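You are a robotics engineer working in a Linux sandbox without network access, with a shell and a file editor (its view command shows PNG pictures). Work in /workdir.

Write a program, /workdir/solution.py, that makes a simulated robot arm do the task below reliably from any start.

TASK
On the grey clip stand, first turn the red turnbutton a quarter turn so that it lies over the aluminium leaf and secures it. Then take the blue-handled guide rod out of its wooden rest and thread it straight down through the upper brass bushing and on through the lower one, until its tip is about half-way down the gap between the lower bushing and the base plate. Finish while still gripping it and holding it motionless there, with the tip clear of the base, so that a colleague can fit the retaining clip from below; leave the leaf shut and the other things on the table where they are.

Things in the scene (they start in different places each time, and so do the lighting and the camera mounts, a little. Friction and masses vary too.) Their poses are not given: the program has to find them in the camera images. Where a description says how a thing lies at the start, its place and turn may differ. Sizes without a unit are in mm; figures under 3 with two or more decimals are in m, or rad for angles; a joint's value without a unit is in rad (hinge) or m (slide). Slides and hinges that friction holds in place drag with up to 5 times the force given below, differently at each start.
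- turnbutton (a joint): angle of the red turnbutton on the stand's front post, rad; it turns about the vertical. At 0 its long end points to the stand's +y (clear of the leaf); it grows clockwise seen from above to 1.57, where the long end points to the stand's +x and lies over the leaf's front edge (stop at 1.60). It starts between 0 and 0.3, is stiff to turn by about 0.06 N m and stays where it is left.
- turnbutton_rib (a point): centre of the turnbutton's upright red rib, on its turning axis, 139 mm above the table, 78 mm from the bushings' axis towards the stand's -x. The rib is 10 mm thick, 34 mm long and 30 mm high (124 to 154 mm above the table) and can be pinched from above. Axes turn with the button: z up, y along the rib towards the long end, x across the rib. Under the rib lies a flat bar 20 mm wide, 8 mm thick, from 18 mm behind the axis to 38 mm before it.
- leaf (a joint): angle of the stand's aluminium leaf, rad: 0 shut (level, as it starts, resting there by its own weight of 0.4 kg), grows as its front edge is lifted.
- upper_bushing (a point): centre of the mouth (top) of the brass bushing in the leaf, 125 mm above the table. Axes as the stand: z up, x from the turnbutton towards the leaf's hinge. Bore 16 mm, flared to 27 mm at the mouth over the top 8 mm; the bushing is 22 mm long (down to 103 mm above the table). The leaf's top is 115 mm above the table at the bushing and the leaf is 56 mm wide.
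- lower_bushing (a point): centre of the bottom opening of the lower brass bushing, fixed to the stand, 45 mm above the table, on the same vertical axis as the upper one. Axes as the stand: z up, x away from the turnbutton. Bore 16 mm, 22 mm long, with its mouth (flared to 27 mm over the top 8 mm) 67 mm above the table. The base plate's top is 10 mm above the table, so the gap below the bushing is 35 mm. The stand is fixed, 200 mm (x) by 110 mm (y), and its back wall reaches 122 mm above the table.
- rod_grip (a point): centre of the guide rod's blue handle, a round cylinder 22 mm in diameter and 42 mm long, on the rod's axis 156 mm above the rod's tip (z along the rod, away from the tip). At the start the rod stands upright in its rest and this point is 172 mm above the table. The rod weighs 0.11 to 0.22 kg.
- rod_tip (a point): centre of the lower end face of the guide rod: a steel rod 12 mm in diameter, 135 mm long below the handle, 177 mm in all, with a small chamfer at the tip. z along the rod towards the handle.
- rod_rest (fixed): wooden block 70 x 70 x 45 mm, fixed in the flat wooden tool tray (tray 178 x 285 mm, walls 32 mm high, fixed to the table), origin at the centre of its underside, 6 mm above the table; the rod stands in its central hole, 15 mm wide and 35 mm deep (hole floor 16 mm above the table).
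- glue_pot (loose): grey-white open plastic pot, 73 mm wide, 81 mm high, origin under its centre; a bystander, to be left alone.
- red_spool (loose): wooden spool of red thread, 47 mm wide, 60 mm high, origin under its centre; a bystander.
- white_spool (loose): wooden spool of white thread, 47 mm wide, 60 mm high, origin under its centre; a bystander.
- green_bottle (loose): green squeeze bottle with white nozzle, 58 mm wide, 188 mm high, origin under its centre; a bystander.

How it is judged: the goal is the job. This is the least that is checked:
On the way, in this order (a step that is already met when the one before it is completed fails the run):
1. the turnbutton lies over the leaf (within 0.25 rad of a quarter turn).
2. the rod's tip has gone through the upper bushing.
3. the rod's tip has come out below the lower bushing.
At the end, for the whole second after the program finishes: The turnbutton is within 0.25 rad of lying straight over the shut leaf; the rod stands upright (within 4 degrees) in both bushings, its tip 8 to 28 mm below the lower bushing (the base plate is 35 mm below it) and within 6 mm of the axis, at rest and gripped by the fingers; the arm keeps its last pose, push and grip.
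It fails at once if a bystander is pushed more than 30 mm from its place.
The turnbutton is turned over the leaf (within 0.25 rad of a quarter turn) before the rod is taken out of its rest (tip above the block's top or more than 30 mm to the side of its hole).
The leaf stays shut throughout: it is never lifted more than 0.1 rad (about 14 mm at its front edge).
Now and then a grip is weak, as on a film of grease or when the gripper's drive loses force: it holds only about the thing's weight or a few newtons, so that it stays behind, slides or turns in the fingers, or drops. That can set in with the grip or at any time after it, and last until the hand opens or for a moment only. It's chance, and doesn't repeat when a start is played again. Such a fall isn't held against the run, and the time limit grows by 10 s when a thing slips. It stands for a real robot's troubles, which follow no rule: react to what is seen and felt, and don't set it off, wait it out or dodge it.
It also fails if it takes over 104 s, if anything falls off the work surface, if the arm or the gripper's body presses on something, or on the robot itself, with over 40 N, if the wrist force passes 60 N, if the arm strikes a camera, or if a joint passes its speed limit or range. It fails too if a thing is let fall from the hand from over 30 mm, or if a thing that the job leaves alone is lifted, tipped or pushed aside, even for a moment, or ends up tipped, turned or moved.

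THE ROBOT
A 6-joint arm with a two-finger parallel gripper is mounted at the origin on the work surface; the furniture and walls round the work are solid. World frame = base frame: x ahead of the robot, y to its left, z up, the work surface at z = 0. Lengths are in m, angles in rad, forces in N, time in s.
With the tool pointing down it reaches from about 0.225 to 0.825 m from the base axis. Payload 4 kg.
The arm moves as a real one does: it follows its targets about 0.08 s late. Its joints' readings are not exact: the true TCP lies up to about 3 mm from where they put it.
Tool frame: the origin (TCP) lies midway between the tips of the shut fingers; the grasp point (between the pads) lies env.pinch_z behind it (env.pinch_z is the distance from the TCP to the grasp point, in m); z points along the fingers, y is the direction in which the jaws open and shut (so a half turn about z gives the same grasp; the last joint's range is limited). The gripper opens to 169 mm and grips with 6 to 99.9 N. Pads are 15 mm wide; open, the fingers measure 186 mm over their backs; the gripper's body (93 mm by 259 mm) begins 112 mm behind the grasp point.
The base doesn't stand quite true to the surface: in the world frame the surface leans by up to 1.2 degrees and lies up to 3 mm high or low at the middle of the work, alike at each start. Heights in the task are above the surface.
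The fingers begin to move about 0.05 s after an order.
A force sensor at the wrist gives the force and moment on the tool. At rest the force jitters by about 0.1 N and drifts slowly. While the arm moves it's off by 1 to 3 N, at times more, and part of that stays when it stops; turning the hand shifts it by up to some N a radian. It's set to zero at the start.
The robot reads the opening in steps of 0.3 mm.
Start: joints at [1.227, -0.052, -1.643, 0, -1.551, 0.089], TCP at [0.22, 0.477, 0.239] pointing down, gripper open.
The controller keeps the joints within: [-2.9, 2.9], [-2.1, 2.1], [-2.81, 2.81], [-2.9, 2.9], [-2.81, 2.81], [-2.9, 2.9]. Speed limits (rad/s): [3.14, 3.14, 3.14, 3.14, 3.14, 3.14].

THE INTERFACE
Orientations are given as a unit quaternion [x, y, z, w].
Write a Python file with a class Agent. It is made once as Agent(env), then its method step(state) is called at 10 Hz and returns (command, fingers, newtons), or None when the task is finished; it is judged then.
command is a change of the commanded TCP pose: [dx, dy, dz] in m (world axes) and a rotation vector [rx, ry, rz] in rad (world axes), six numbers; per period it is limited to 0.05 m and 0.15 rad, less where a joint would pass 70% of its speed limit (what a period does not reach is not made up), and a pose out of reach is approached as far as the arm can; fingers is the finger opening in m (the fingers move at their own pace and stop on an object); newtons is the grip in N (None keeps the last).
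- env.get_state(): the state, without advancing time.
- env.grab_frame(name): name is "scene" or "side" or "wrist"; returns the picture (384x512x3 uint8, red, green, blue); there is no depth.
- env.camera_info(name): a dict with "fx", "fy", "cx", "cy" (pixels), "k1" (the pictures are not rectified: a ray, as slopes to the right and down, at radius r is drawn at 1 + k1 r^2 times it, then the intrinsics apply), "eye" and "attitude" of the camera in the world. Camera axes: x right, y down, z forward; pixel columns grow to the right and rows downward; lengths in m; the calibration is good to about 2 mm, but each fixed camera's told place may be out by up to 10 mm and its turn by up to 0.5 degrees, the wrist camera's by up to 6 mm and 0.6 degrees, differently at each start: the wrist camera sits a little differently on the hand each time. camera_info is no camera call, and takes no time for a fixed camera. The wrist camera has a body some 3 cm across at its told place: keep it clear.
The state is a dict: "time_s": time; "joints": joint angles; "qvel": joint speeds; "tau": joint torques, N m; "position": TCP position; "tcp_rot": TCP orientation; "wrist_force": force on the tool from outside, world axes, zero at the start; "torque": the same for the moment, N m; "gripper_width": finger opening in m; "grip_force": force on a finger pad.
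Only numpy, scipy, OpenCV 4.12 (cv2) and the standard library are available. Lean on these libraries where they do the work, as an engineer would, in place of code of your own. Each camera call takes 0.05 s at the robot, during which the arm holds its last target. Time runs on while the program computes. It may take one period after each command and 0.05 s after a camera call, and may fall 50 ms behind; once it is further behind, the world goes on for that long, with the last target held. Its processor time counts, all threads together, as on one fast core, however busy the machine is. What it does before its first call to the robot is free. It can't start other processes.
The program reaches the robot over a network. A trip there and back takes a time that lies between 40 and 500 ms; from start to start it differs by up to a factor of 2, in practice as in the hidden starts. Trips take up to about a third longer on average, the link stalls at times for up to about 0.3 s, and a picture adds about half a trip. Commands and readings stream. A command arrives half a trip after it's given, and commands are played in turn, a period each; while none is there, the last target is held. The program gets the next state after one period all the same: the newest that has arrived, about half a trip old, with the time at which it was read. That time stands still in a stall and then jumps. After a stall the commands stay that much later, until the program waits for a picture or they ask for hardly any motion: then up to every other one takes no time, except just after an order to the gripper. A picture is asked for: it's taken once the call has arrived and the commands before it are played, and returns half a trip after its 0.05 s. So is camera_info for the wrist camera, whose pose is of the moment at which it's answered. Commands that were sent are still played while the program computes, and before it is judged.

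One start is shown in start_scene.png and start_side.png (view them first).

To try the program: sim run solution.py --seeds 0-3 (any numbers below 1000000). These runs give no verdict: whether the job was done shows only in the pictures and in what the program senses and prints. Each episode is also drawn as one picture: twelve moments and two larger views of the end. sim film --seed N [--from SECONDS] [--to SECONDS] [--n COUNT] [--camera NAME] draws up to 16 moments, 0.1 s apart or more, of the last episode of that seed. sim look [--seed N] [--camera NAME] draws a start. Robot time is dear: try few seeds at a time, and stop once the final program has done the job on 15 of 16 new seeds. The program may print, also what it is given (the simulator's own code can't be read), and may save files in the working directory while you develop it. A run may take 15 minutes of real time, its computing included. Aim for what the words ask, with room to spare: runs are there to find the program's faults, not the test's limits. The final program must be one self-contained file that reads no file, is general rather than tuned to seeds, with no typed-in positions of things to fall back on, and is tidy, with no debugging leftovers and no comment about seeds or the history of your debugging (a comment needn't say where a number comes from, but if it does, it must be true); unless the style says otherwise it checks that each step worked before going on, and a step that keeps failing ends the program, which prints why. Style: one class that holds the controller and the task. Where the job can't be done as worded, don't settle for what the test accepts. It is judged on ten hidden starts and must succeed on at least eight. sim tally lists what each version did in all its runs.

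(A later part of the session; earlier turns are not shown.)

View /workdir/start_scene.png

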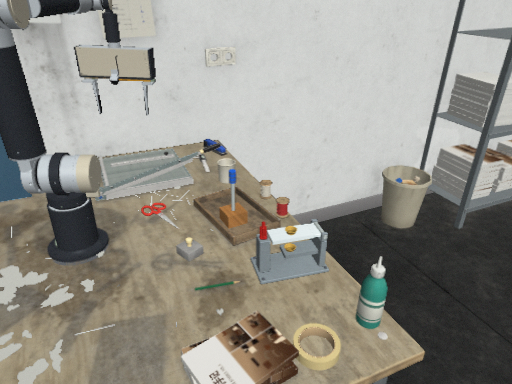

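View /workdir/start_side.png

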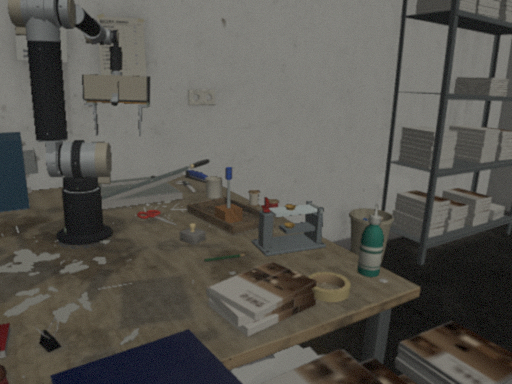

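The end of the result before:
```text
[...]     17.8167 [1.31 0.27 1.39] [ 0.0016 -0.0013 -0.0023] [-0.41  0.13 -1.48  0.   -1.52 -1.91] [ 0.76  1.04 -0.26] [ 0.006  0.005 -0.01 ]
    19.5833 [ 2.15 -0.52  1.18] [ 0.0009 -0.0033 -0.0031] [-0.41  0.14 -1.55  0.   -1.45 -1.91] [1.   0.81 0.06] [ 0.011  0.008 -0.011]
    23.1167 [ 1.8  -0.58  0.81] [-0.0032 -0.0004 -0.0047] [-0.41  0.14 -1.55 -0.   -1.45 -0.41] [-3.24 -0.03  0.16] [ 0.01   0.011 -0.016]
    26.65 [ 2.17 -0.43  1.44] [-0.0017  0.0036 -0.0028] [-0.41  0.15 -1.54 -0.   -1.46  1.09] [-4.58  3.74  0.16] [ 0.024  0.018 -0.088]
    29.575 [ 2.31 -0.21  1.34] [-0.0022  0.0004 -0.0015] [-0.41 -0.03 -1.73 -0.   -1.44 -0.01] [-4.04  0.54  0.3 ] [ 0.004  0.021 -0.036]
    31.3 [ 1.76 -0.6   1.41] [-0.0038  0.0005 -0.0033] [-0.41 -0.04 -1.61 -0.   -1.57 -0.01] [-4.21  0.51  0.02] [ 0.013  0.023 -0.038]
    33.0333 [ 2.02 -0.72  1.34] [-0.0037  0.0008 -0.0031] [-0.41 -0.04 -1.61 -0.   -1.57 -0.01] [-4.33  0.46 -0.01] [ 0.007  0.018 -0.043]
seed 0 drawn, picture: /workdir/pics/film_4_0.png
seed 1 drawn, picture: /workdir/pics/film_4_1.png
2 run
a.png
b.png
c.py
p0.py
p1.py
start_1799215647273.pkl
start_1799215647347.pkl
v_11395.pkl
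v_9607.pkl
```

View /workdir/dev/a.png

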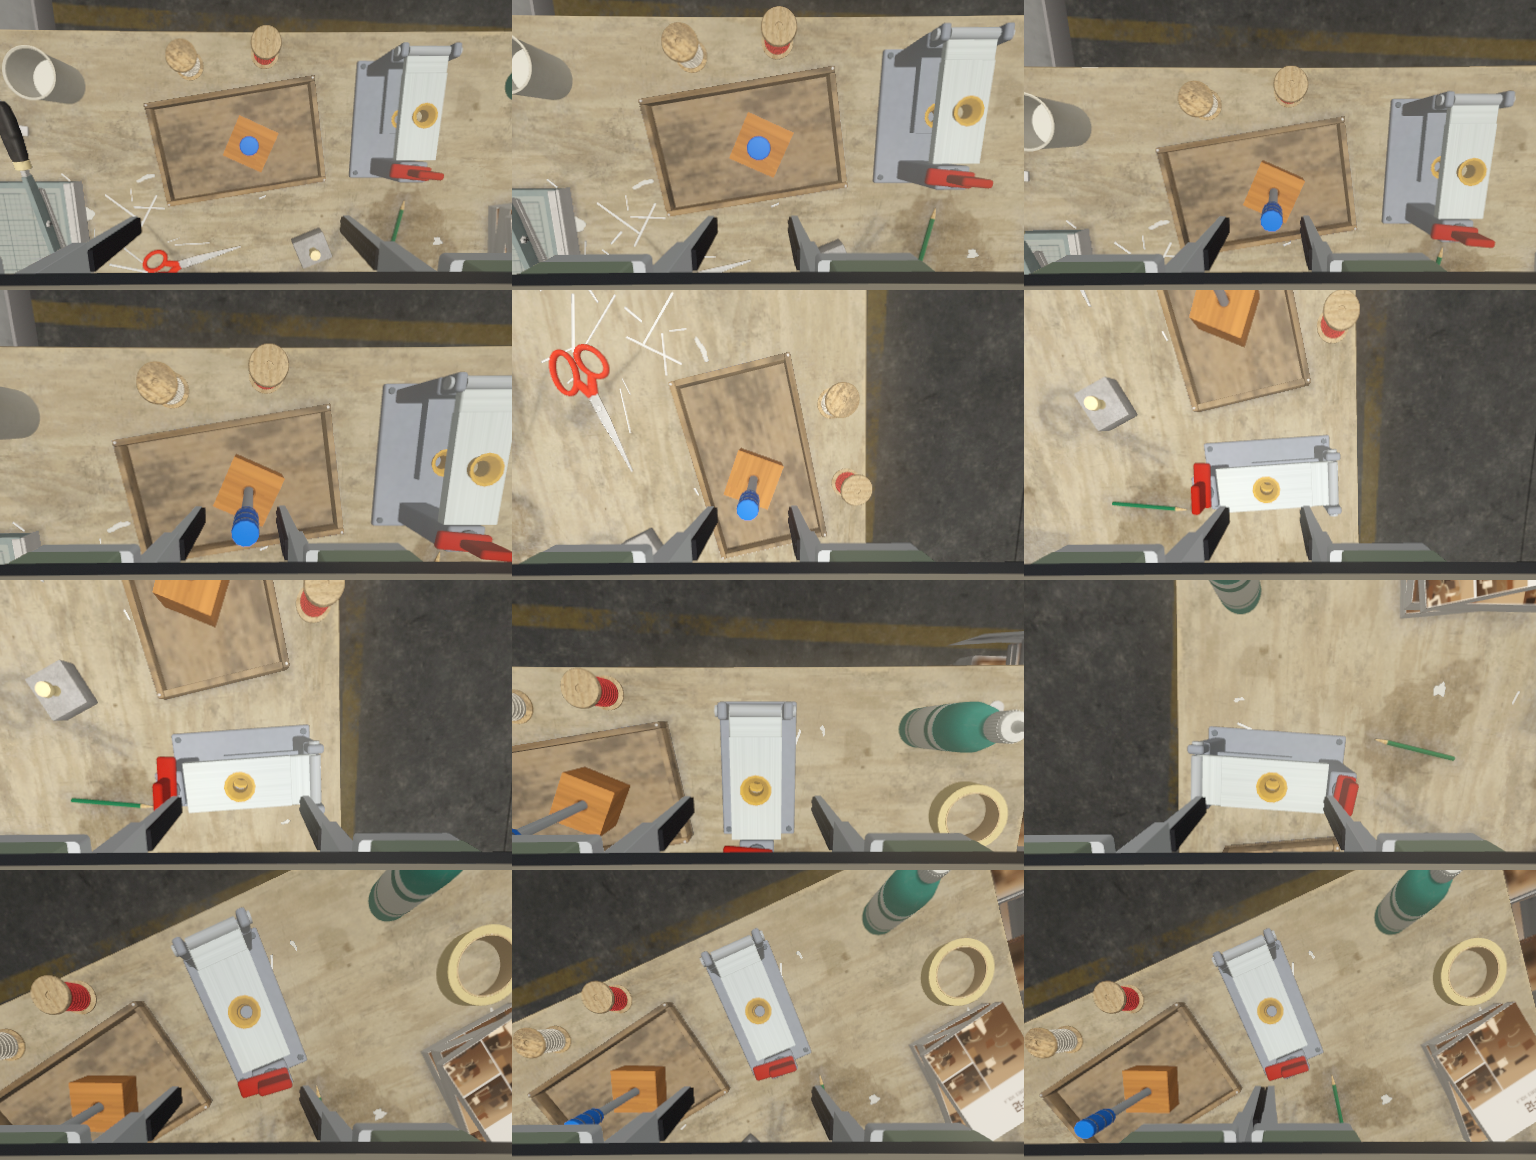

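```bash
cd /workdir; cat > dev/z.py <<'E'
import cv2,numpy as np,pickle,glob
rows=[]
for f,cs in (('dev/v_11395.pkl',[(3,246,225),(6,245,200),(6,180,200),(10,244,142),(10,265,212),(12,238,230)]),):
  v,l=pickle.load(open(f,'rb'))
  r=[cv2.resize(v[i][0][y-32:y+32,x-32:x+32,::-1],None,fx=8,fy=8,interpolation=cv2.INTER_NEAREST) for i,x,y in cs]
  cv2.imwrite('dev/a.png',np.vstack([np.hstack(r[:3]),np.hstack(r[3:])]))
  for i,x,y in cs[:5]:
    print(i,[tuple(map(int,p)) for p in cv2.cvtColor(v[i][0],cv2.COLOR_RGB2HSV)[y,x-22:x+22:2]])
E
python3 dev/z.py
```

View /workdir/dev/a.png

View /workdir/dev/b.png

```text
3 [(17, 77, 165), (17, 77, 169), (18, 80, 169), (17, 77, 165), (17, 80, 162), (14, 88, 159), (111, 126, 105), (110, 98, 120), (110, 168, 129), (110, 171, 133), (110, 171, 136), (110, 172, 138), (110, 168, 141), (110, 169, 142), (110, 140, 138), (111, 107, 121), (110, 164, 140), (13, 106, 171), (15, 156, 201), (15, 154, 207), (16, 154, 204), (15, 152, 203)]
6 [(48, 5, 247), (60, 5, 248), (43, 7, 246), (21, 142, 243), (21, 141, 224), (21, 140, 224), (21, 139, 219), (19, 113, 156), (21, 140, 232), (21, 139, 243), (21, 137, 240), (22, 139, 241), (20, 128, 201), (20, 128, 202), (20, 130, 210), (20, 131, 220), (21, 112, 245), (66, 5, 240), (60, 4, 240), (60, 4, 240), (60, 4, 240), (60, 4, 240)]
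6 [(19, 66, 181), (19, 73, 179), (20, 74, 178), (20, 75, 177), (13, 101, 184), (3, 215, 205), (3, 216, 211), (3, 214, 213), (3, 208, 186), (2, 190, 126), (2, 189, 127), (3, 188, 130), (3, 210, 219), (2, 206, 212), (1, 166, 171), (100, 17, 139), (105, 11, 191), (115, 10, 147), (53, 5, 206), (47, 7, 249), (50, 6, 249), (50, 6, 249)]
10 [(60, 5, 211), (60, 5, 213), (60, 5, 212), (20, 143, 209), (20, 144, 209), (20, 138, 190), (20, 136, 191), (19, 132, 179), (20, 135, 189), (18, 45, 135), (109, 12, 167), (109, 12, 167), (109, 12, 168), (107, 11, 166), (107, 11, 167), (19, 91, 157), (19, 128, 179), (19, 129, 182), (20, 137, 206), (20, 79, 212), (60, 5, 216), (68, 5, 214)]
10 [(3, 194, 183), (3, 195, 186), (3, 192, 187), (3, 194, 187), (3, 193, 186), (3, 191, 188), (3, 191, 188), (3, 187, 172), (4, 148, 112), (4, 151, 113), (4, 145, 114), (4, 151, 115), (3, 144, 115), (4, 145, 114), (4, 145, 116), (3, 141, 114), (3, 152, 126), (3, 165, 144), (3, 176, 164), (3, 182, 175), (3, 183, 180), (3, 184, 182)]
```

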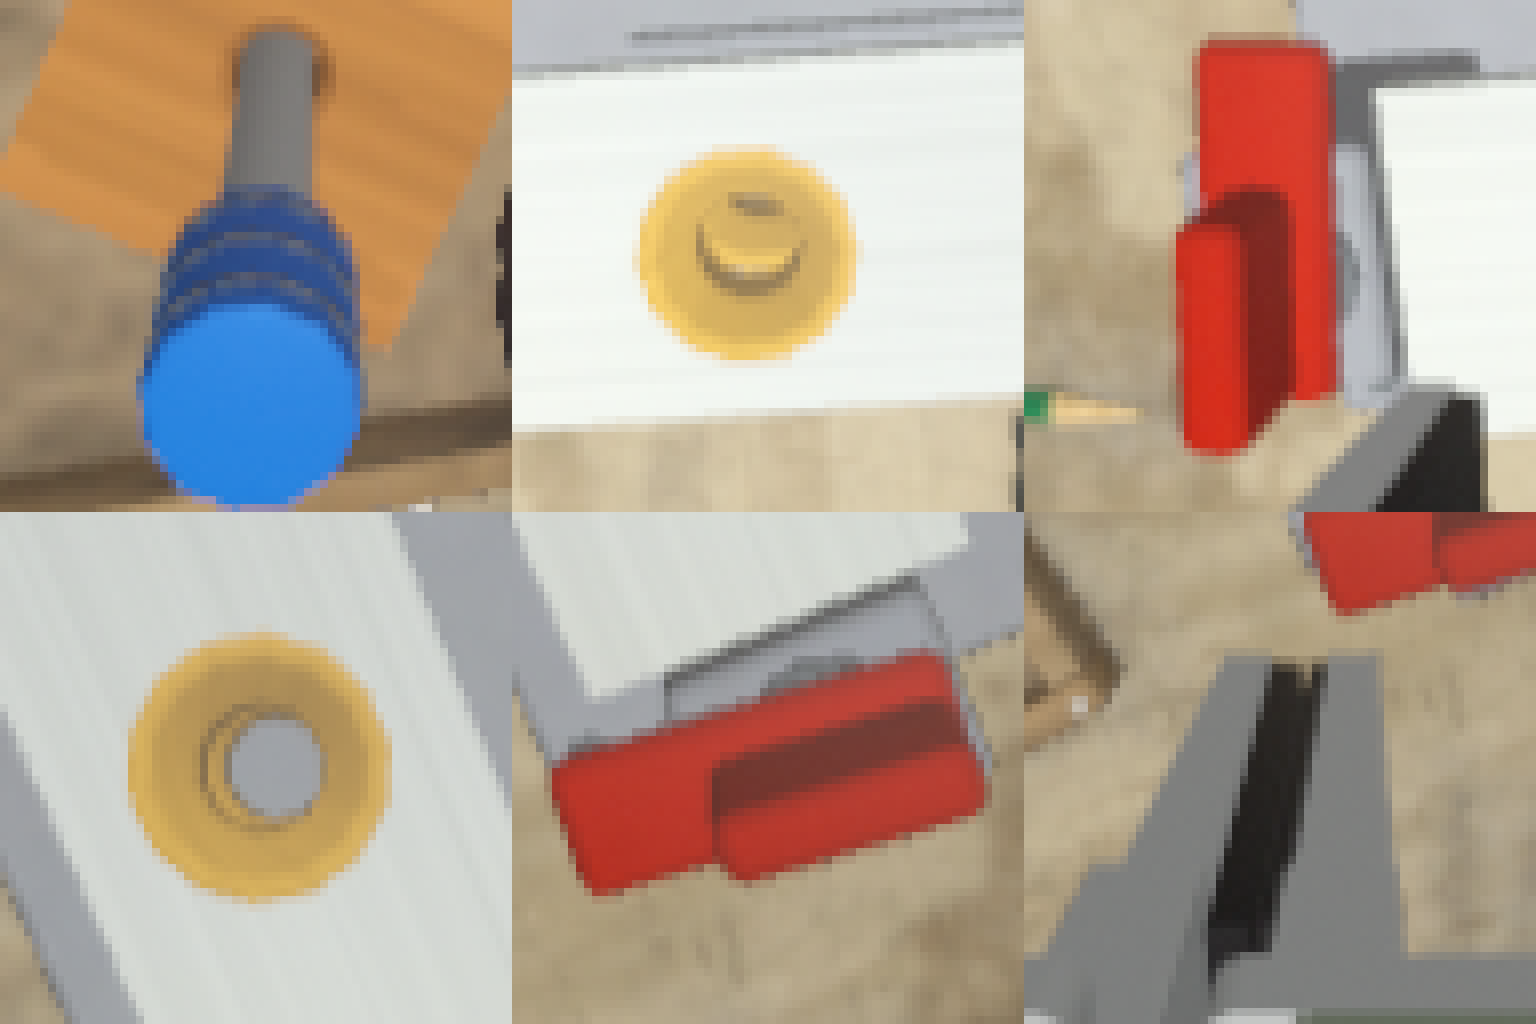

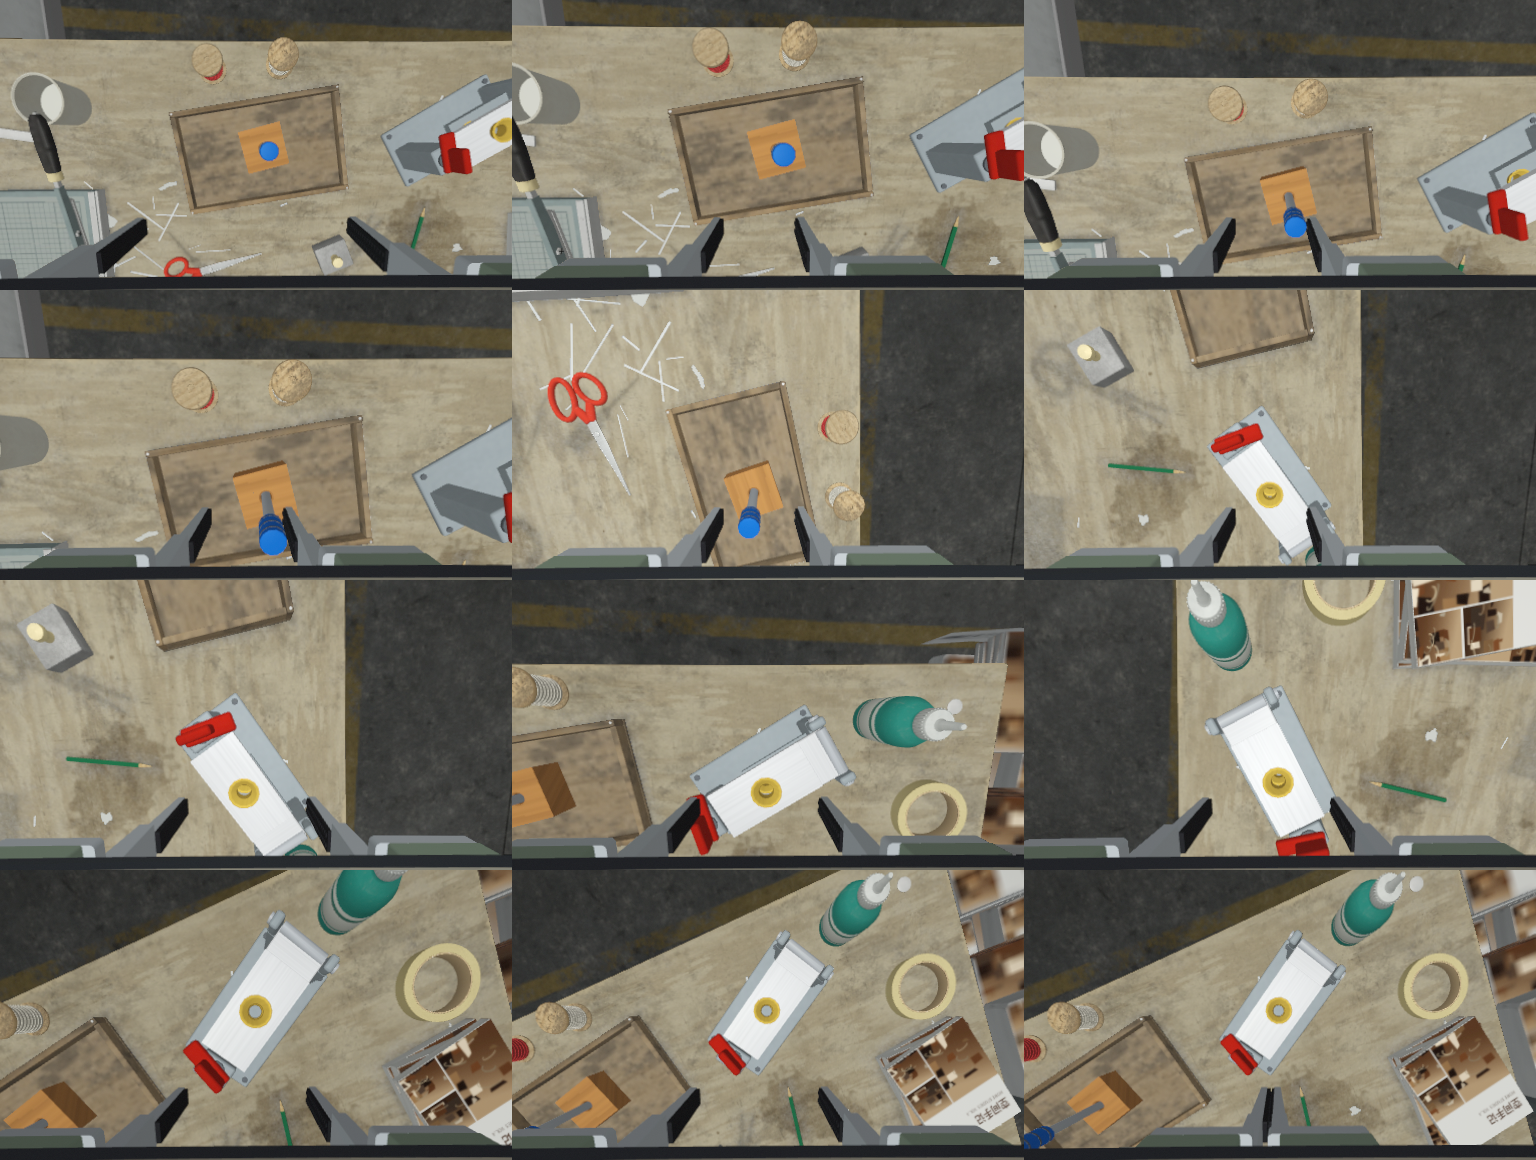

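```bash
cd /workdir; cat > solution.py <<'E'
"""Secure the leaf with the turnbutton, then thread the guide rod through both bushings.

A fixed camera tells roughly where the stand and the rod are. Their exact poses, the lean of
the table and the error of the wrist camera's mount are then fitted together to the outlines
seen in several wrist pictures. The task is a generator that yields one command per period.
"""
from types import SimpleNamespace

import cv2
import numpy as np
from scipy.optimize import least_squares
from scipy.spatial.transform import Rotation

PERIOD = 0.1
UP = np.array([0.0, 0.0, 1.0])

# Sizes and heights above the table, m.
MOUTH_HEIGHT = 0.125
MOUTH_TO_LOWER_MOUTH = 0.058
MOUTH_TO_EXIT = 0.080
MOUTH_TO_BASE = 0.115
MOUTH_TO_GOAL = (MOUTH_TO_EXIT + MOUTH_TO_BASE) / 2
RIM_RADIUS = 0.0165
BORE_RADIUS = 0.008
RIB_HEIGHT = 0.139
RIB_DISTANCE = 0.078
HANDLE_HEIGHT = 0.172
HANDLE_RADIUS = 0.011
HANDLE_HALF_LENGTH = 0.021
HANDLE_TO_TIP = 0.156
GRIP_DEPTH = 0.017          # the finger tips reach this far past the handle's centre
TRAVEL_HEIGHT = 0.23        # the empty fingers clear everything on the table

BUTTON_GRIP = 40.0
ROD_GRIP = 25.0

# OpenCV hue (centre, half width), least saturation, least value.
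COLOURS = {"blue": (110, 12, 110, 40), "red": (1, 8, 115, 45), "brass": (22, 7, 95, 70)}
ZOOM = 3                    # pictures are enlarged to find outlines to a fraction of a pixel

# An outline is described by how far it reaches in each of these directions.
ANGLES = np.linspace(0, 2 * np.pi, 32, endpoint=False)
DIRECTIONS = np.c_[np.cos(ANGLES), np.sin(ANGLES)]

# Shapes, as points whose convex hull gives the outline.
CIRCLE = np.c_[DIRECTIONS, np.zeros(len(ANGLES))]
RIM = RIM_RADIUS * CIRCLE
HANDLE = np.vstack([HANDLE_RADIUS * CIRCLE + s * HANDLE_HALF_LENGTH * UP for s in (-1, 1)])
BUTTON = np.array([(x, y, 0.015) for x in (-0.005, 0.005) for y in (-0.017, 0.017)]
                  + [(x, y, z) for x in (-0.01, 0.01) for y in (-0.018, 0.038)
                     for z in (-0.023, -0.015)])


class Agent:
    def __init__(self, env):
        self.env = env
        self.state = env.get_state()
        self.position, self.rotation = self.tool_pose()     # the commanded pose
        self.opening = self.state["gripper_width"]
        self.grip = ROD_GRIP
        self.wrist_camera = None
        self.scene = None
        self.sightings = []
        self.commands = self.task()

    def step(self, state):
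        self.state = state
        try:
            return next(self.commands), self.opening, self.grip
        except StopIteration:
            return None
        except RuntimeError as error:
            self.say(f"giving up: {error}")
            return None

    def say(self, text):
        print(f"[{self.state['time_s']:5.1f} s] {text}")

    # ---------------------------------------------------------------- motion

    def tool_pose(self):
        return np.array(self.state["position"]), Rotation.from_quat(self.state["tcp_rot"])

    def pointing_down(self, heading):
        """The tool square to the table, with its camera side towards the heading."""
        return self.lean(self.scene) * Rotation.from_euler("xz", [np.pi, heading])

    def hold(self, seconds):
        for _ in range(round(seconds / PERIOD)):
            yield np.zeros(6)

    def nudge(self, shift, turn=(0.0, 0.0, 0.0)):
        self.position = self.position + shift
        self.rotation = Rotation.from_rotvec(turn) * self.rotation
        return np.r_[shift, turn]

    def glide(self, position, rotation=None, speed=0.35, spin=1.35):
        """Send a straight move that starts and stops smoothly."""
        shift = position - self.position
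        turn = np.zeros(3) if rotation is None else (rotation * self.rotation.inv()).as_rotvec()
        distance, angle = np.linalg.norm(shift), np.linalg.norm(turn)
        duration = max(1.5 * distance / speed, 1.5 * angle / spin, 2 * np.sqrt(distance), 0.2)
        phase = np.linspace(0, 1, int(np.ceil(duration / PERIOD)) + 1)
        for share in np.diff(phase ** 2 * (3 - 2 * phase)):
            yield self.nudge(share * shift, share * turn)

    def settle(self):
        """Wait until fresh readings show the arm at rest."""
        yield from self.hold(0.3)
        for _ in range(20):
            time, joints = self.state["time_s"], np.array(self.state["joints"])
            yield np.zeros(6)
            if self.state["time_s"] > time and np.abs(self.state["joints"] - joints).max() < 4e-4:
                return

    def move(self, position, rotation=None, **pace):
        """Move through free space and take out what error remains."""
        rotation = self.rotation if rotation is None else rotation
        for _ in range(4):
            yield from self.glide(position, rotation, **pace)
            yield from self.settle()
            self.position, self.rotation = self.tool_pose()
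            if (np.linalg.norm(position - self.position) < 0.004
                    and (rotation * self.rotation.inv()).magnitude() < 0.02):
                return
        raise RuntimeError("the arm does not reach its target")

    def set_fingers(self, opening, grip):
        """Order an opening and wait until the fingers reach it or stop on something."""
        self.opening, self.grip = opening, grip
        start = self.state["gripper_width"]
        for _ in range(25):
            time, width = self.state["time_s"], self.state["gripper_width"]
            yield np.zeros(6)
            stopped = self.state["time_s"] > time and abs(self.state["gripper_width"] - width) < 2e-4
            if stopped and (abs(width - start) > 0.002 or abs(width - opening) < 0.002):
                return

    # ---------------------------------------------------------------- pictures

    def camera(self, name):
        info = self.env.camera_info(name)
        matrix = np.array([[info["fx"], 0, info["cx"]], [0, info["fy"], info["cy"]], [0, 0, 1]])
        return SimpleNamespace(matrix=matrix, focal=info["fx"], eye=np.array(info["eye"]),
                               distortion=np.array([info["k1"], 0, 0, 0]), on_wrist=name == "wrist",
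                               axes=Rotation.from_quat(info["attitude"]).as_matrix())

    def picture(self, name):
        image = cv2.resize(self.env.grab_frame(name), None, fx=ZOOM, fy=ZOOM)
        self.state = self.env.get_state()
        return cv2.cvtColor(image, cv2.COLOR_RGB2HSV)

    def fixed_view(self, name):
        view = self.camera(name)
        view.hsv = self.picture(name)
        return view

    def read_wrist_mount(self):
        """Keep the wrist camera's told pose, in the tool frame."""
        camera = self.camera("wrist")
        self.state = self.env.get_state()
        position, rotation = self.tool_pose()
        camera.eye = rotation.inv().apply(camera.eye - position)
        camera.axes = rotation.inv().as_matrix() @ camera.axes
        self.wrist_camera = camera

    def wrist_view(self):
        view = SimpleNamespace(**vars(self.wrist_camera), hsv=self.picture("wrist"))
        position, rotation = self.tool_pose()
        view.eye = position + rotation.apply(view.eye)
        view.axes = rotation.as_matrix() @ view.axes
        return view

    def camera_pose(self, view, scene=None):
        """Eye and axes of a view, corrected by the fitted error of the wrist mount."""
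        if not view.on_wrist:
            return view.eye, view.axes
        scene = scene or self.scene
        return (view.eye + view.axes @ scene.mount_shift,
                view.axes @ cv2.Rodrigues(scene.mount_turn)[0])

    def project(self, view, points, scene=None):
        """Slopes of the rays to world points."""
        eye, axes = self.camera_pose(view, scene)
        local = (points - eye) @ axes
        return local[..., :2] / local[..., 2:]

    def at_height(self, view, slopes, height):
        eye, axes = self.camera_pose(view)
        ray = axes @ np.r_[slopes, 1.0]
        return eye + ray * (height - eye[2]) / ray[2]

    @staticmethod
    def outline(view, slopes):
        """How far a set of rays reaches in each direction, in pixels."""
        return view.focal * (slopes @ DIRECTIONS.T).max(axis=0)

    def blobs(self, view, colour, holes=False):
        """The patches of a colour in a view, or the holes in them."""
        hue, spread, saturation, value = COLOURS[colour]
        mask = np.zeros(view.hsv.shape[:2], np.uint8)
        for centre in (hue, hue + 180):
            mask |= cv2.inRange(view.hsv, (centre - spread, saturation, value),
                                (centre + spread, 255, 255))
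        mask = cv2.morphologyEx(mask, cv2.MORPH_OPEN, np.ones((ZOOM, ZOOM)))
        mask = cv2.morphologyEx(mask, cv2.MORPH_CLOSE, np.ones((3 * ZOOM, 3 * ZOOM)))
        contours, tree = cv2.findContours(mask, cv2.RETR_CCOMP, cv2.CHAIN_APPROX_SIMPLE)
        found = []
        for index, contour in enumerate(contours):
            if (tree[0, index, 3] >= 0) != holes or cv2.contourArea(contour) < 15 * ZOOM ** 2:
                continue
            pixels = (cv2.convexHull(contour) + 0.5) / ZOOM - 0.5
            slopes = cv2.undistortPoints(pixels, view.matrix, view.distortion)[:, 0]
            found.append(SimpleNamespace(outline=self.outline(view, slopes),
                                         centre=(slopes.min(axis=0) + slopes.max(axis=0)) / 2))
        return found

    def mismatch(self, view, blob, points):
        """RMS distance in pixels between a blob's outline and that of world points."""
        error = blob.outline - self.outline(view, self.project(view, points))
        return np.sqrt(np.mean(error ** 2))

    def match(self, view, colour, points, tolerance, holes=False):
        """The blob that lies where the points are expected, or None."""
        blob = min(self.blobs(view, colour, holes), default=None,
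                   key=lambda blob: self.mismatch(view, blob, points))
        return blob if blob and self.mismatch(view, blob, points) < tolerance else None

    def places(self, view, colour, shape, height, tolerance):
        """Places within reach where a blob looks like the shape at that height, best first."""
        found = []
        for blob in self.blobs(view, colour):
            place = self.at_height(view, blob.centre, height)
            error = self.mismatch(view, blob, place + shape)
            if error < tolerance and 0.225 < np.linalg.norm(place[:2]) < 0.825:
                found.append((error, place))
        return [place for _, place in sorted(found, key=lambda item: item[0])]

    # ---------------------------------------------------------------- model of the scene

    @staticmethod
    def lean(scene):
        return Rotation.from_rotvec(np.r_[scene.lean, 0.0])

    def normal(self):
        return self.lean(self.scene).apply(UP)

    def rib(self, scene):
        return scene.mouth + self.lean(scene).apply([-RIB_DISTANCE * np.cos(scene.yaw),
                                                     -RIB_DISTANCE * np.sin(scene.yaw),
                                                     RIB_HEIGHT - MOUTH_HEIGHT])

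    def shapes(self, scene):
        """Colour and world points of each thing that is fitted."""
        lean = self.lean(scene)
        button = lean * Rotation.from_rotvec((scene.yaw - scene.angle) * UP)
        return {"rim": ("brass", scene.mouth + lean.apply(RIM)),
                "exit": ("brass", scene.mouth + lean.apply(BORE_RADIUS * CIRCLE - MOUTH_TO_EXIT * UP)),
                "button": ("red", self.rib(scene) + button.apply(BUTTON)),
                "handle": ("blue", scene.handle + lean.apply(HANDLE))}

    def sight(self, view, names, tolerance=20.0):
        """Record the outlines of the named things that a view shows."""
        shapes = self.shapes(self.scene)
        for name in names:
            blob = self.match(view, *shapes[name], tolerance, holes=name == "exit")
            if blob:
                self.sightings.append((name, view, blob))

    def outline_error(self, view, blob, points, scene=None):
        """Pixel errors round an outline; an even growth, as from blur, counts for less."""
        error = self.outline(view, self.project(view, points, scene)) - blob.outline
        return error - 0.8 * error.mean()

    def fit_scene(self):
        """Fit the scene and the wrist mount to all the outlines seen so far."""
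        def unpack(x):
            return SimpleNamespace(mouth=x[0:3], handle=x[3:6], yaw=x[6], angle=x[7], lean=x[8:10],
                                   mount_shift=x[10:13], mount_turn=x[13:16])

        def errors(x):
            scene = unpack(x)
            shapes = self.shapes(scene)
            seen = [self.outline_error(view, blob, shapes[name][1], scene)
                    for name, view, blob in self.sightings]
            rise = (scene.handle - scene.mouth) @ self.lean(scene).apply(UP)
            expected = np.r_[scene.mount_shift / 0.006, scene.mount_turn / 0.01, scene.lean / 0.03,
                             (scene.mouth[2] - MOUTH_HEIGHT) / 0.01,
                             (rise - HANDLE_HEIGHT + MOUTH_HEIGHT) / 0.001]
            return np.concatenate(seen + [expected])

        s = self.scene
        start = np.r_[s.mouth, s.handle, s.yaw, s.angle, s.lean, s.mount_shift, s.mount_turn]
        fit = least_squares(errors, start, loss="soft_l1", f_scale=0.5, x_scale="jac",
                            ftol=1e-4, max_nfev=30)
        self.scene = unpack(fit.x)
        return np.median(np.abs(fit.fun))

    # ---------------------------------------------------------------- finding the things

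    def find_roughly(self):
        """Find the rod's handle and the pair of bushings with the fixed cameras."""
        handles, mouths = [], []
        for name in ("scene", "side", "scene"):
            view = self.fixed_view(name)
            handles = handles or self.places(view, "blue", HANDLE, HANDLE_HEIGHT, 1.5)
            mouths = mouths or [
                place for place in self.places(view, "brass", RIM, MOUTH_HEIGHT, 2.5)
                if self.match(view, "brass", place + RIM - MOUTH_TO_LOWER_MOUTH * UP, 3.5)]
            if handles and mouths:
                self.scene = SimpleNamespace(mouth=mouths[0], handle=handles[0], yaw=0.0, angle=0.15,
                                             lean=np.zeros(2), mount_shift=np.zeros(3),
                                             mount_turn=np.zeros(3))
                return
        raise RuntimeError(f"the fixed cameras do not show the {'stand' if handles else 'rod'}")

    def look_from_above(self, point, heading, height=TRAVEL_HEIGHT):
        """Take a picture with the wrist camera straight over a point and the TCP at a height."""
        rotation = self.pointing_down(heading)
        position = point - rotation.apply(self.camera_pose(self.wrist_camera)[0])
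        yield from self.move(position + (height - position[2]) * self.normal(), rotation)
        return self.wrist_view()

    def find_stand(self, view):
        """Place the bushing and the stand's yaw from a first wrist picture."""
        mouths = [place for place in self.places(view, "brass", RIM, MOUTH_HEIGHT, 3.0)
                  if np.linalg.norm(place - self.scene.mouth) < 0.06]
        if not mouths:
            raise RuntimeError("the wrist camera does not show the upper bushing")
        self.scene.mouth = mouths[0]
        reds, trials = self.blobs(view, "red"), [(np.inf, 0.0)]
        for self.scene.yaw in np.linspace(-np.pi, np.pi, 72, endpoint=False):
            points = self.shapes(self.scene)["button"][1]
            trials += [(self.mismatch(view, blob, points), self.scene.yaw) for blob in reds]
        error, self.scene.yaw = min(trials)
        if error > 8.0:
            raise RuntimeError("the wrist camera does not show the turnbutton")

    def survey(self):
        """Look at the rod and the stand with the hand turned several ways."""
        self.opening = 0.12
        yield from self.glide(self.position + 0.04 * UP)
        view = yield from self.look_from_above(self.scene.handle, 0.0, TRAVEL_HEIGHT + 0.03)
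        self.sight(view, ["handle"], tolerance=35.0)
        view = yield from self.look_from_above(self.scene.mouth, -1.0, TRAVEL_HEIGHT + 0.06)
        self.find_stand(view)
        self.sight(view, ["rim", "button"])
        self.fit_scene()
        for share, turn in ((0.0, -np.pi / 2), (0.0, 0.0), (1.0, np.pi / 2)):
            point = self.scene.mouth + share * (self.rib(self.scene) - self.scene.mouth)
            view = yield from self.look_from_above(point, self.scene.yaw + turn)
            self.sight(view, ["rim", "button"] if share else ["rim", "button", "exit"])
            error = self.fit_scene()
        if error > 0.8:
            raise RuntimeError("the wrist pictures of the stand do not agree")

    # ---------------------------------------------------------------- the turnbutton

    def button_angle(self, view):
        def error(angle):
            points = self.shapes(SimpleNamespace(**{**vars(self.scene), "angle": angle}))["button"][1]
            return min((self.mismatch(view, blob, points) for blob in reds), default=np.inf)

        reds = self.blobs(view, "red")
        angle = min(np.arange(-0.2, 1.8, 0.02), key=error)
        if error(angle) > 4.0:
            raise RuntimeError("the turnbutton is not seen where it was")
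        return angle

    def turn_button(self):
        for _ in range(4):
            yaw, up = self.scene.yaw, self.normal()
            pinch = self.rib(self.scene) - 0.009 * up
            self.opening = 0.04
            yield from self.move(pinch + 0.04 * up, self.pointing_down(yaw + np.pi / 2 - self.scene.angle))
            yield from self.move(pinch, speed=0.08)
            yield from self.set_fingers(0.0, BUTTON_GRIP)
            if 0.007 < self.state["gripper_width"] < 0.014:
                yield from self.glide(self.position, self.pointing_down(yaw), spin=0.9)
                yield from self.settle()
            yield from self.set_fingers(0.04, BUTTON_GRIP)
            yield from self.glide(pinch + 0.09 * up)
            self.opening = 0.07
            view = yield from self.look_from_above(self.rib(self.scene), yaw)
            self.scene.angle = self.button_angle(view)
            self.say(f"turnbutton at {self.scene.angle:.2f} rad")
            if abs(self.scene.angle - np.pi / 2) < 0.1:
                return
        raise RuntimeError("the turnbutton does not turn over the leaf")

    # ---------------------------------------------------------------- the rod

    def task(self):
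        self.find_roughly()
        self.read_wrist_mount()
        yield from self.survey()
        yield from self.turn_button()
        up = self.normal()
        down = self.pointing_down(0.0)
        yield from self.move(self.scene.handle + 0.05 * up, down)
        self.sight(self.wrist_view(), ["handle"])
        self.fit_scene()
        up = self.normal()
        down = self.pointing_down(0.0)
        yield from self.move(self.scene.handle - GRIP_DEPTH * up, down, speed=0.1)
        self.wrist_view()
        yield from self.set_fingers(0.0, ROD_GRIP)
        self.wrist_view()
        yield from self.move(self.position + 0.02 * up, speed=0.05)
        self.wrist_view()
        yield from self.glide(self.position + 0.145 * up, speed=0.2)
        tip = (HANDLE_TO_TIP - GRIP_DEPTH) * up
        yield from self.glide(self.scene.mouth + tip + 0.055 * up)
        yield from self.move(self.scene.mouth + tip + 0.008 * up, down)
        self.wrist_view()
        yield from self.move(self.scene.mouth + tip - MOUTH_TO_GOAL * up, down, speed=0.03)
        self.wrist_view()
E
cat > dev/tail.py <<'E'


import pickle as _pk
_Base = Agent
class _Env:
    def __init__(s, e, a): s.e=e; s.a=a
    def __getattr__(s, n): return getattr(s.e, n)
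    def grab_frame(s, n):
        im=s.e.grab_frame(n); s.a._im.append((n,im,s.e.get_state())); return im
class Agent(_Base):
    def __init__(s, env):
        s._im=[]; s._log=[]; s._id=int(env.camera_info('scene')['eye'][0]*1e5); print('id',s._id)
        super().__init__(_Env(env,s))
    def step(s, st):
        r=super().step(st); s._log.append((st,s.position,s.opening))
        if r is None:
            s.env.grab_frame('scene'); s.env.grab_frame('side')
            if s.scene: print({k:np.round(np.array(v)*1e3,1).tolist() for k,v in vars(s.scene).items()})
            _pk.dump((s._im,s._log,s.scene,s.wrist_camera,{n:s.env.camera_info(n) for n in('scene','side')}),open('/workdir/dev/r_%d.pkl'%s._id,'wb'))
        return r
    def fit_scene(s):
        import time;t=time.process_time()
        e=super().fit_scene()
        if VERBOSE:
            print(' fit %.2f cpu %.2f'%(e,time.process_time()-t),{k:np.round(np.array(v)*1e3,1).tolist() for k,v in vars(s.scene).items()})
            sh=s.shapes(s.scene);o=[]
            for n,v,b in s.sightings:
                d=b.outline-s.outline(v,s.project(v,sh[n][1]));o.append('%s %.2f/%.2f'%(n,d.mean(),d.std()))
            print('   ',', '.join(o))
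        return e
E
cat > dev/go.sh <<'E'
cd /workdir; (cat solution.py; echo "VERBOSE=${V:-0}"; cat dev/tail.py $X) > dev/t.py; sim run dev/t.py --seeds $1 | grep -v drawn
E
cat > dev/tr.py <<'E'
import pickle,sys,numpy as np,cv2
np.set_printoptions(suppress=True,linewidth=200)
im,log,*_=pickle.load(open('/workdir/dev/r_%s.pkl'%sys.argv[1],'rb'))
a,b,k=map(float,sys.argv[2:5])
for st,p,o in log[::int(k)]:
    if a<=st['time_s']<=b: print('%.1f'%st['time_s'],(st['position']*1e3).round(1),((p-st['position'])*1e3).round(1),'q6 %.2f'%st['joints'][5],st['wrist_force'].round(1),st['torque'].round(2),'w %.1f g %.1f'%(st['gripper_width']*1e3,st['grip_force']))
t=[cv2.putText(i[:300,:,::-1].copy(),'%.1f'%s['time_s'],(5,20),0,.7,(0,255,255),2) for n,i,s in im]
if len(sys.argv)>5: t=[x for x,(n,i,s) in zip(t,im) if a<=s['time_s']<=b]
t+=[t[0]*0]*(-len(t)%4)
cv2.imwrite('/workdir/dev/a.png',np.vstack([np.hstack(t[i:i+4]) for i in range(0,len(t),4)]))
E
V=1 bash dev/go.sh 0-2
```

```text
seed 0: ran (45.39 s, 0.17 s of it while the program computed)
  peaks (forces smoothed over 0.04 s; joint_speed as a share of its limit): {'wrist_N': 6.52, 'joint_speed': 0.45}
  printed:
    id 9607
     fit 0.15 cpu 0.02 {'mouth': [518.5, -351.5, 124.2], 'handle': [493.6, -28.7, 172.8], 'yaw': -1027.9, 'angle': 243.6, 'lean': [3.9, 14.4], 'mount_shift': [0.0, 0.1, -0.3], 'mount_turn': [3.9, 1.2, 0.3]}
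        handle -0.73/0.14, rim -0.39/0.11, button -1.34/0.40
     fit 0.15 cpu 0.02 {'mouth': [520.7, -352.5, 123.6], 'handle': [495.5, -27.5, 172.4], 'yaw': -1027.8, 'angle': 246.1, 'lean': [4.3, 13.4], 'mount_shift': [-1.0, -1.2, -0.7], 'mount_turn': [5.9, 0.5, 0.1]}
        handle -0.71/0.14, rim -0.37/0.12, button -1.31/0.40, rim -0.29/0.10, button -1.50/0.43, exit 0.57/0.16
     fit 0.17 cpu 0.02 {'mouth': [520.5, -352.8, 124.2], 'handle': [495.9, -27.0, 174.7], 'yaw': -1027.3, 'angle': 247.8, 'lean': [10.0, 14.3], 'mount_shift': [-3.3, -2.1, -1.5], 'mount_turn': [3.7, 6.8, 0.8]}
        handle -0.89/0.16, rim -0.37/0.13, button -1.33/0.38, rim -0.29/0.10, button -1.50/0.43, exit 0.57/0.16, rim -0.27/0.14, button -1.43/0.43, exit 0.60/0.15
     fit 0.17 cpu 0.01 {'mouth': [520.6, -352.8, 124.2], 'handle': [495.9, -26.9, 174.8], 'yaw': -1027.7, 'angle': 252.0, 'lean': [10.0, 14.6], 'mount_shift': [-3.4, -2.1, -1.3], 'mount_turn': [3.8, 6.8, 1.9]}
        handle -0.90/0.16, rim -0.37/0.12, button -1.35/0.39, rim -0.30/0.10, button -1.52/0.44, exit 0.57/0.16, rim -0.28/0.14, button -1.44/0.43, exit 0.60/0.15, rim -0.15/0.13, button -1.41/0.40
    [ 25.4 s] turnbutton at 1.58 rad
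     fit 0.18 cpu 0.06 {'mouth': [520.6, -352.9, 123.7], 'handle': [495.8, -27.0, 174.3], 'yaw': -1029.8, 'angle': 251.7, 'lean': [10.2, 15.7], 'mount_shift': [-3.9, -2.3, -1.0], 'mount_turn': [3.6, 7.6, 4.4]}
        handle -0.91/0.18, rim -0.37/0.12, button -1.34/0.39, rim -0.29/0.10, button -1.51/0.44, exit 0.57/0.16, rim -0.28/0.13, button -1.44/0.43, exit 0.60/0.16, rim -0.14/0.13, button -1.40/0.41, handle -0.97/0.28
    {'mouth': [520.6, -352.9, 123.7], 'handle': [495.8, -27.0, 174.3], 'yaw': -1029.8, 'angle': 251.7, 'lean': [10.2, 15.7], 'mount_shift': [-3.9, -2.3, -1.0], 'mount_turn': [3.6, 7.6, 4.4]}
seed 1: ran (43.96 s, 0.22 s of it while the program computed)
  peaks (forces smoothed over 0.04 s; joint_speed as a share of its limit): {'wrist_N': 4.05, 'joint_speed': 0.46}
  printed:
    id 11395
     fit 0.14 cpu 0.02 {'mouth': [527.9, -278.1, 123.6], 'handle': [485.3, -42.4, 170.9], 'yaw': -1.6, 'angle': 96.5, 'lean': [-1.9, 18.0], 'mount_shift': [0.0, 0.1, -0.5], 'mount_turn': [1.2, -0.9, -0.2]}
        handle -0.72/0.09, rim -0.41/0.10, button -1.48/0.36
     fit 0.16 cpu 0.03 {'mouth': [525.4, -281.9, 123.8], 'handle': [487.1, -46.2, 171.5], 'yaw': -3.1, 'angle': 88.4, 'lean': [1.8, 8.5], 'mount_shift': [3.3, -0.7, -0.6], 'mount_turn': [3.6, 1.2, 0.3]}
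        handle -0.75/0.09, rim -0.42/0.10, button -1.53/0.38, rim -0.42/0.11, button -1.78/0.45, exit 1.23/0.30
     fit 0.17 cpu 0.02 {'mouth': [525.6, -282.6, 124.3], 'handle': [487.8, -45.8, 172.3], 'yaw': -2.1, 'angle': 90.5, 'lean': [2.3, 12.9], 'mount_shift': [1.4, -1.7, -1.1], 'mount_turn': [2.6, 6.5, 0.3]}
        handle -0.76/0.09, rim -0.43/0.11, button -1.55/0.38, rim -0.43/0.11, button -1.79/0.45, exit 1.22/0.29, rim -0.28/0.12, button -1.46/0.40, exit 0.81/0.17
     fit 0.18 cpu 0.02 {'mouth': [525.6, -282.6, 124.2], 'handle': [487.8, -45.8, 172.4], 'yaw': 1.6, 'angle': 91.2, 'lean': [3.0, 12.4], 'mount_shift': [1.6, -1.8, -1.3], 'mount_turn': [2.4, 6.7, -3.2]}
        handle -0.76/0.09, rim -0.42/0.12, button -1.54/0.38, rim -0.42/0.11, button -1.77/0.46, exit 1.23/0.30, rim -0.27/0.12, button -1.45/0.40, exit 0.82/0.18, rim -0.26/0.09, button -1.59/0.37
    [ 24.9 s] turnbutton at 1.56 rad
     fit 0.20 cpu 0.05 {'mouth': [525.7, -282.8, 125.2], 'handle': [487.8, -45.9, 174.8], 'yaw': -2.1, 'angle': 92.3, 'lean': [5.4, 14.6], 'mount_shift': [1.7, -2.1, -2.0], 'mount_turn': [1.3, 5.9, 0.2]}
        handle -0.82/0.16, rim -0.43/0.14, button -1.56/0.38, rim -0.44/0.14, button -1.81/0.45, exit 1.22/0.31, rim -0.29/0.13, button -1.48/0.39, exit 0.81/0.22, rim -0.28/0.11, button -1.64/0.37, handle -1.34/0.37
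    {'mouth': [525.7, -282.8, 125.2], 'handle': [487.8, -45.9, 174.8], 'yaw': -2.1, 'angle': 92.3, 'lean': [5.4, 14.6], 'mount_shift': [1.7, -2.1, -2.0], 'mount_turn': [1.3, 5.9, 0.2]}
seed 2: ran (45.09 s, 0.2 s of it while the program computed)
  peaks (forces smoothed over 0.04 s; joint_speed as a share of its limit): {'wrist_N': 4.51, 'joint_speed': 0.45}
  printed:
    id 9018
     fit 0.13 cpu 0.02 {'mouth': [513.4, -364.1, 122.4], 'handle': [494.1, -61.1, 168.1], 'yaw': -954.3, 'angle': 115.9, 'lean': [-5.3, 16.0], 'mount_shift': [0.0, 0.2, -0.9], 'mount_turn': [1.8, -1.6, -0.3]}
        handle -0.58/0.12, rim -0.19/0.11, button -1.20/0.35
     fit 0.15 cpu 0.03 {'mouth': [517.7, -365.5, 121.6], 'handle': [497.2, -58.7, 170.5], 'yaw': -954.7, 'angle': 118.2, 'lean': [5.4, 14.2], 'mount_shift': [-0.0, -1.8, -1.5], 'mount_turn': [5.4, -8.6, -0.9]}
        handle -0.69/0.13, rim -0.15/0.12, button -1.15/0.34, rim -0.14/0.14, button -1.42/0.39, exit 0.45/0.16
     fit 0.16 cpu 0.02 {'mouth': [517.4, -365.7, 122.5], 'handle': [497.7, -58.4, 173.1], 'yaw': -954.4, 'angle': 119.1, 'lean': [11.0, 13.4], 'mount_shift': [-1.5, -3.3, -2.5], 'mount_turn': [1.3, -4.3, -0.8]}
        handle -0.85/0.18, rim -0.16/0.13, button -1.19/0.34, rim -0.15/0.14, button -1.44/0.39, exit 0.45/0.16, rim -0.10/0.15, button -1.38/0.42, exit 0.49/0.12
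     fit 0.16 cpu 0.02 {'mouth': [517.5, -365.7, 122.5], 'handle': [497.8, -58.4, 173.1], 'yaw': -950.5, 'angle': 120.5, 'lean': [11.0, 13.6], 'mount_shift': [-1.5, -3.4, -2.5], 'mount_turn': [1.0, -3.6, -3.6]}
        handle -0.85/0.18, rim -0.17/0.13, button -1.19/0.34, rim -0.15/0.14, button -1.44/0.39, exit 0.45/0.16, rim -0.10/0.15, button -1.38/0.42, exit 0.49/0.12, rim 0.01/0.13, button -1.32/0.39
    [ 25.5 s] turnbutton at 1.58 rad
     fit 0.17 cpu 0.08 {'mouth': [517.5, -365.7, 122.8], 'handle': [497.8, -58.3, 173.4], 'yaw': -949.5, 'angle': 120.6, 'lean': [10.9, 14.3], 'mount_shift': [-1.6, -3.2, -2.7], 'mount_turn': [1.6, -3.2, -4.4]}
        handle -0.85/0.18, rim -0.17/0.12, button -1.19/0.34, rim -0.15/0.14, button -1.44/0.39, exit 0.45/0.16, rim -0.10/0.16, button -1.38/0.42, exit 0.49/0.12, rim 0.01/0.13, button -1.32/0.39, handle -1.08/0.27
    {'mouth': [517.5, -365.7, 122.8], 'handle': [497.8, -58.3, 173.4], 'yaw': -949.5, 'angle': 120.6, 'lean': [10.9, 14.3], 'mount_shift': [-1.6, -3.2, -2.7], 'mount_turn': [1.6, -3.2, -4.4]}
3 run
```

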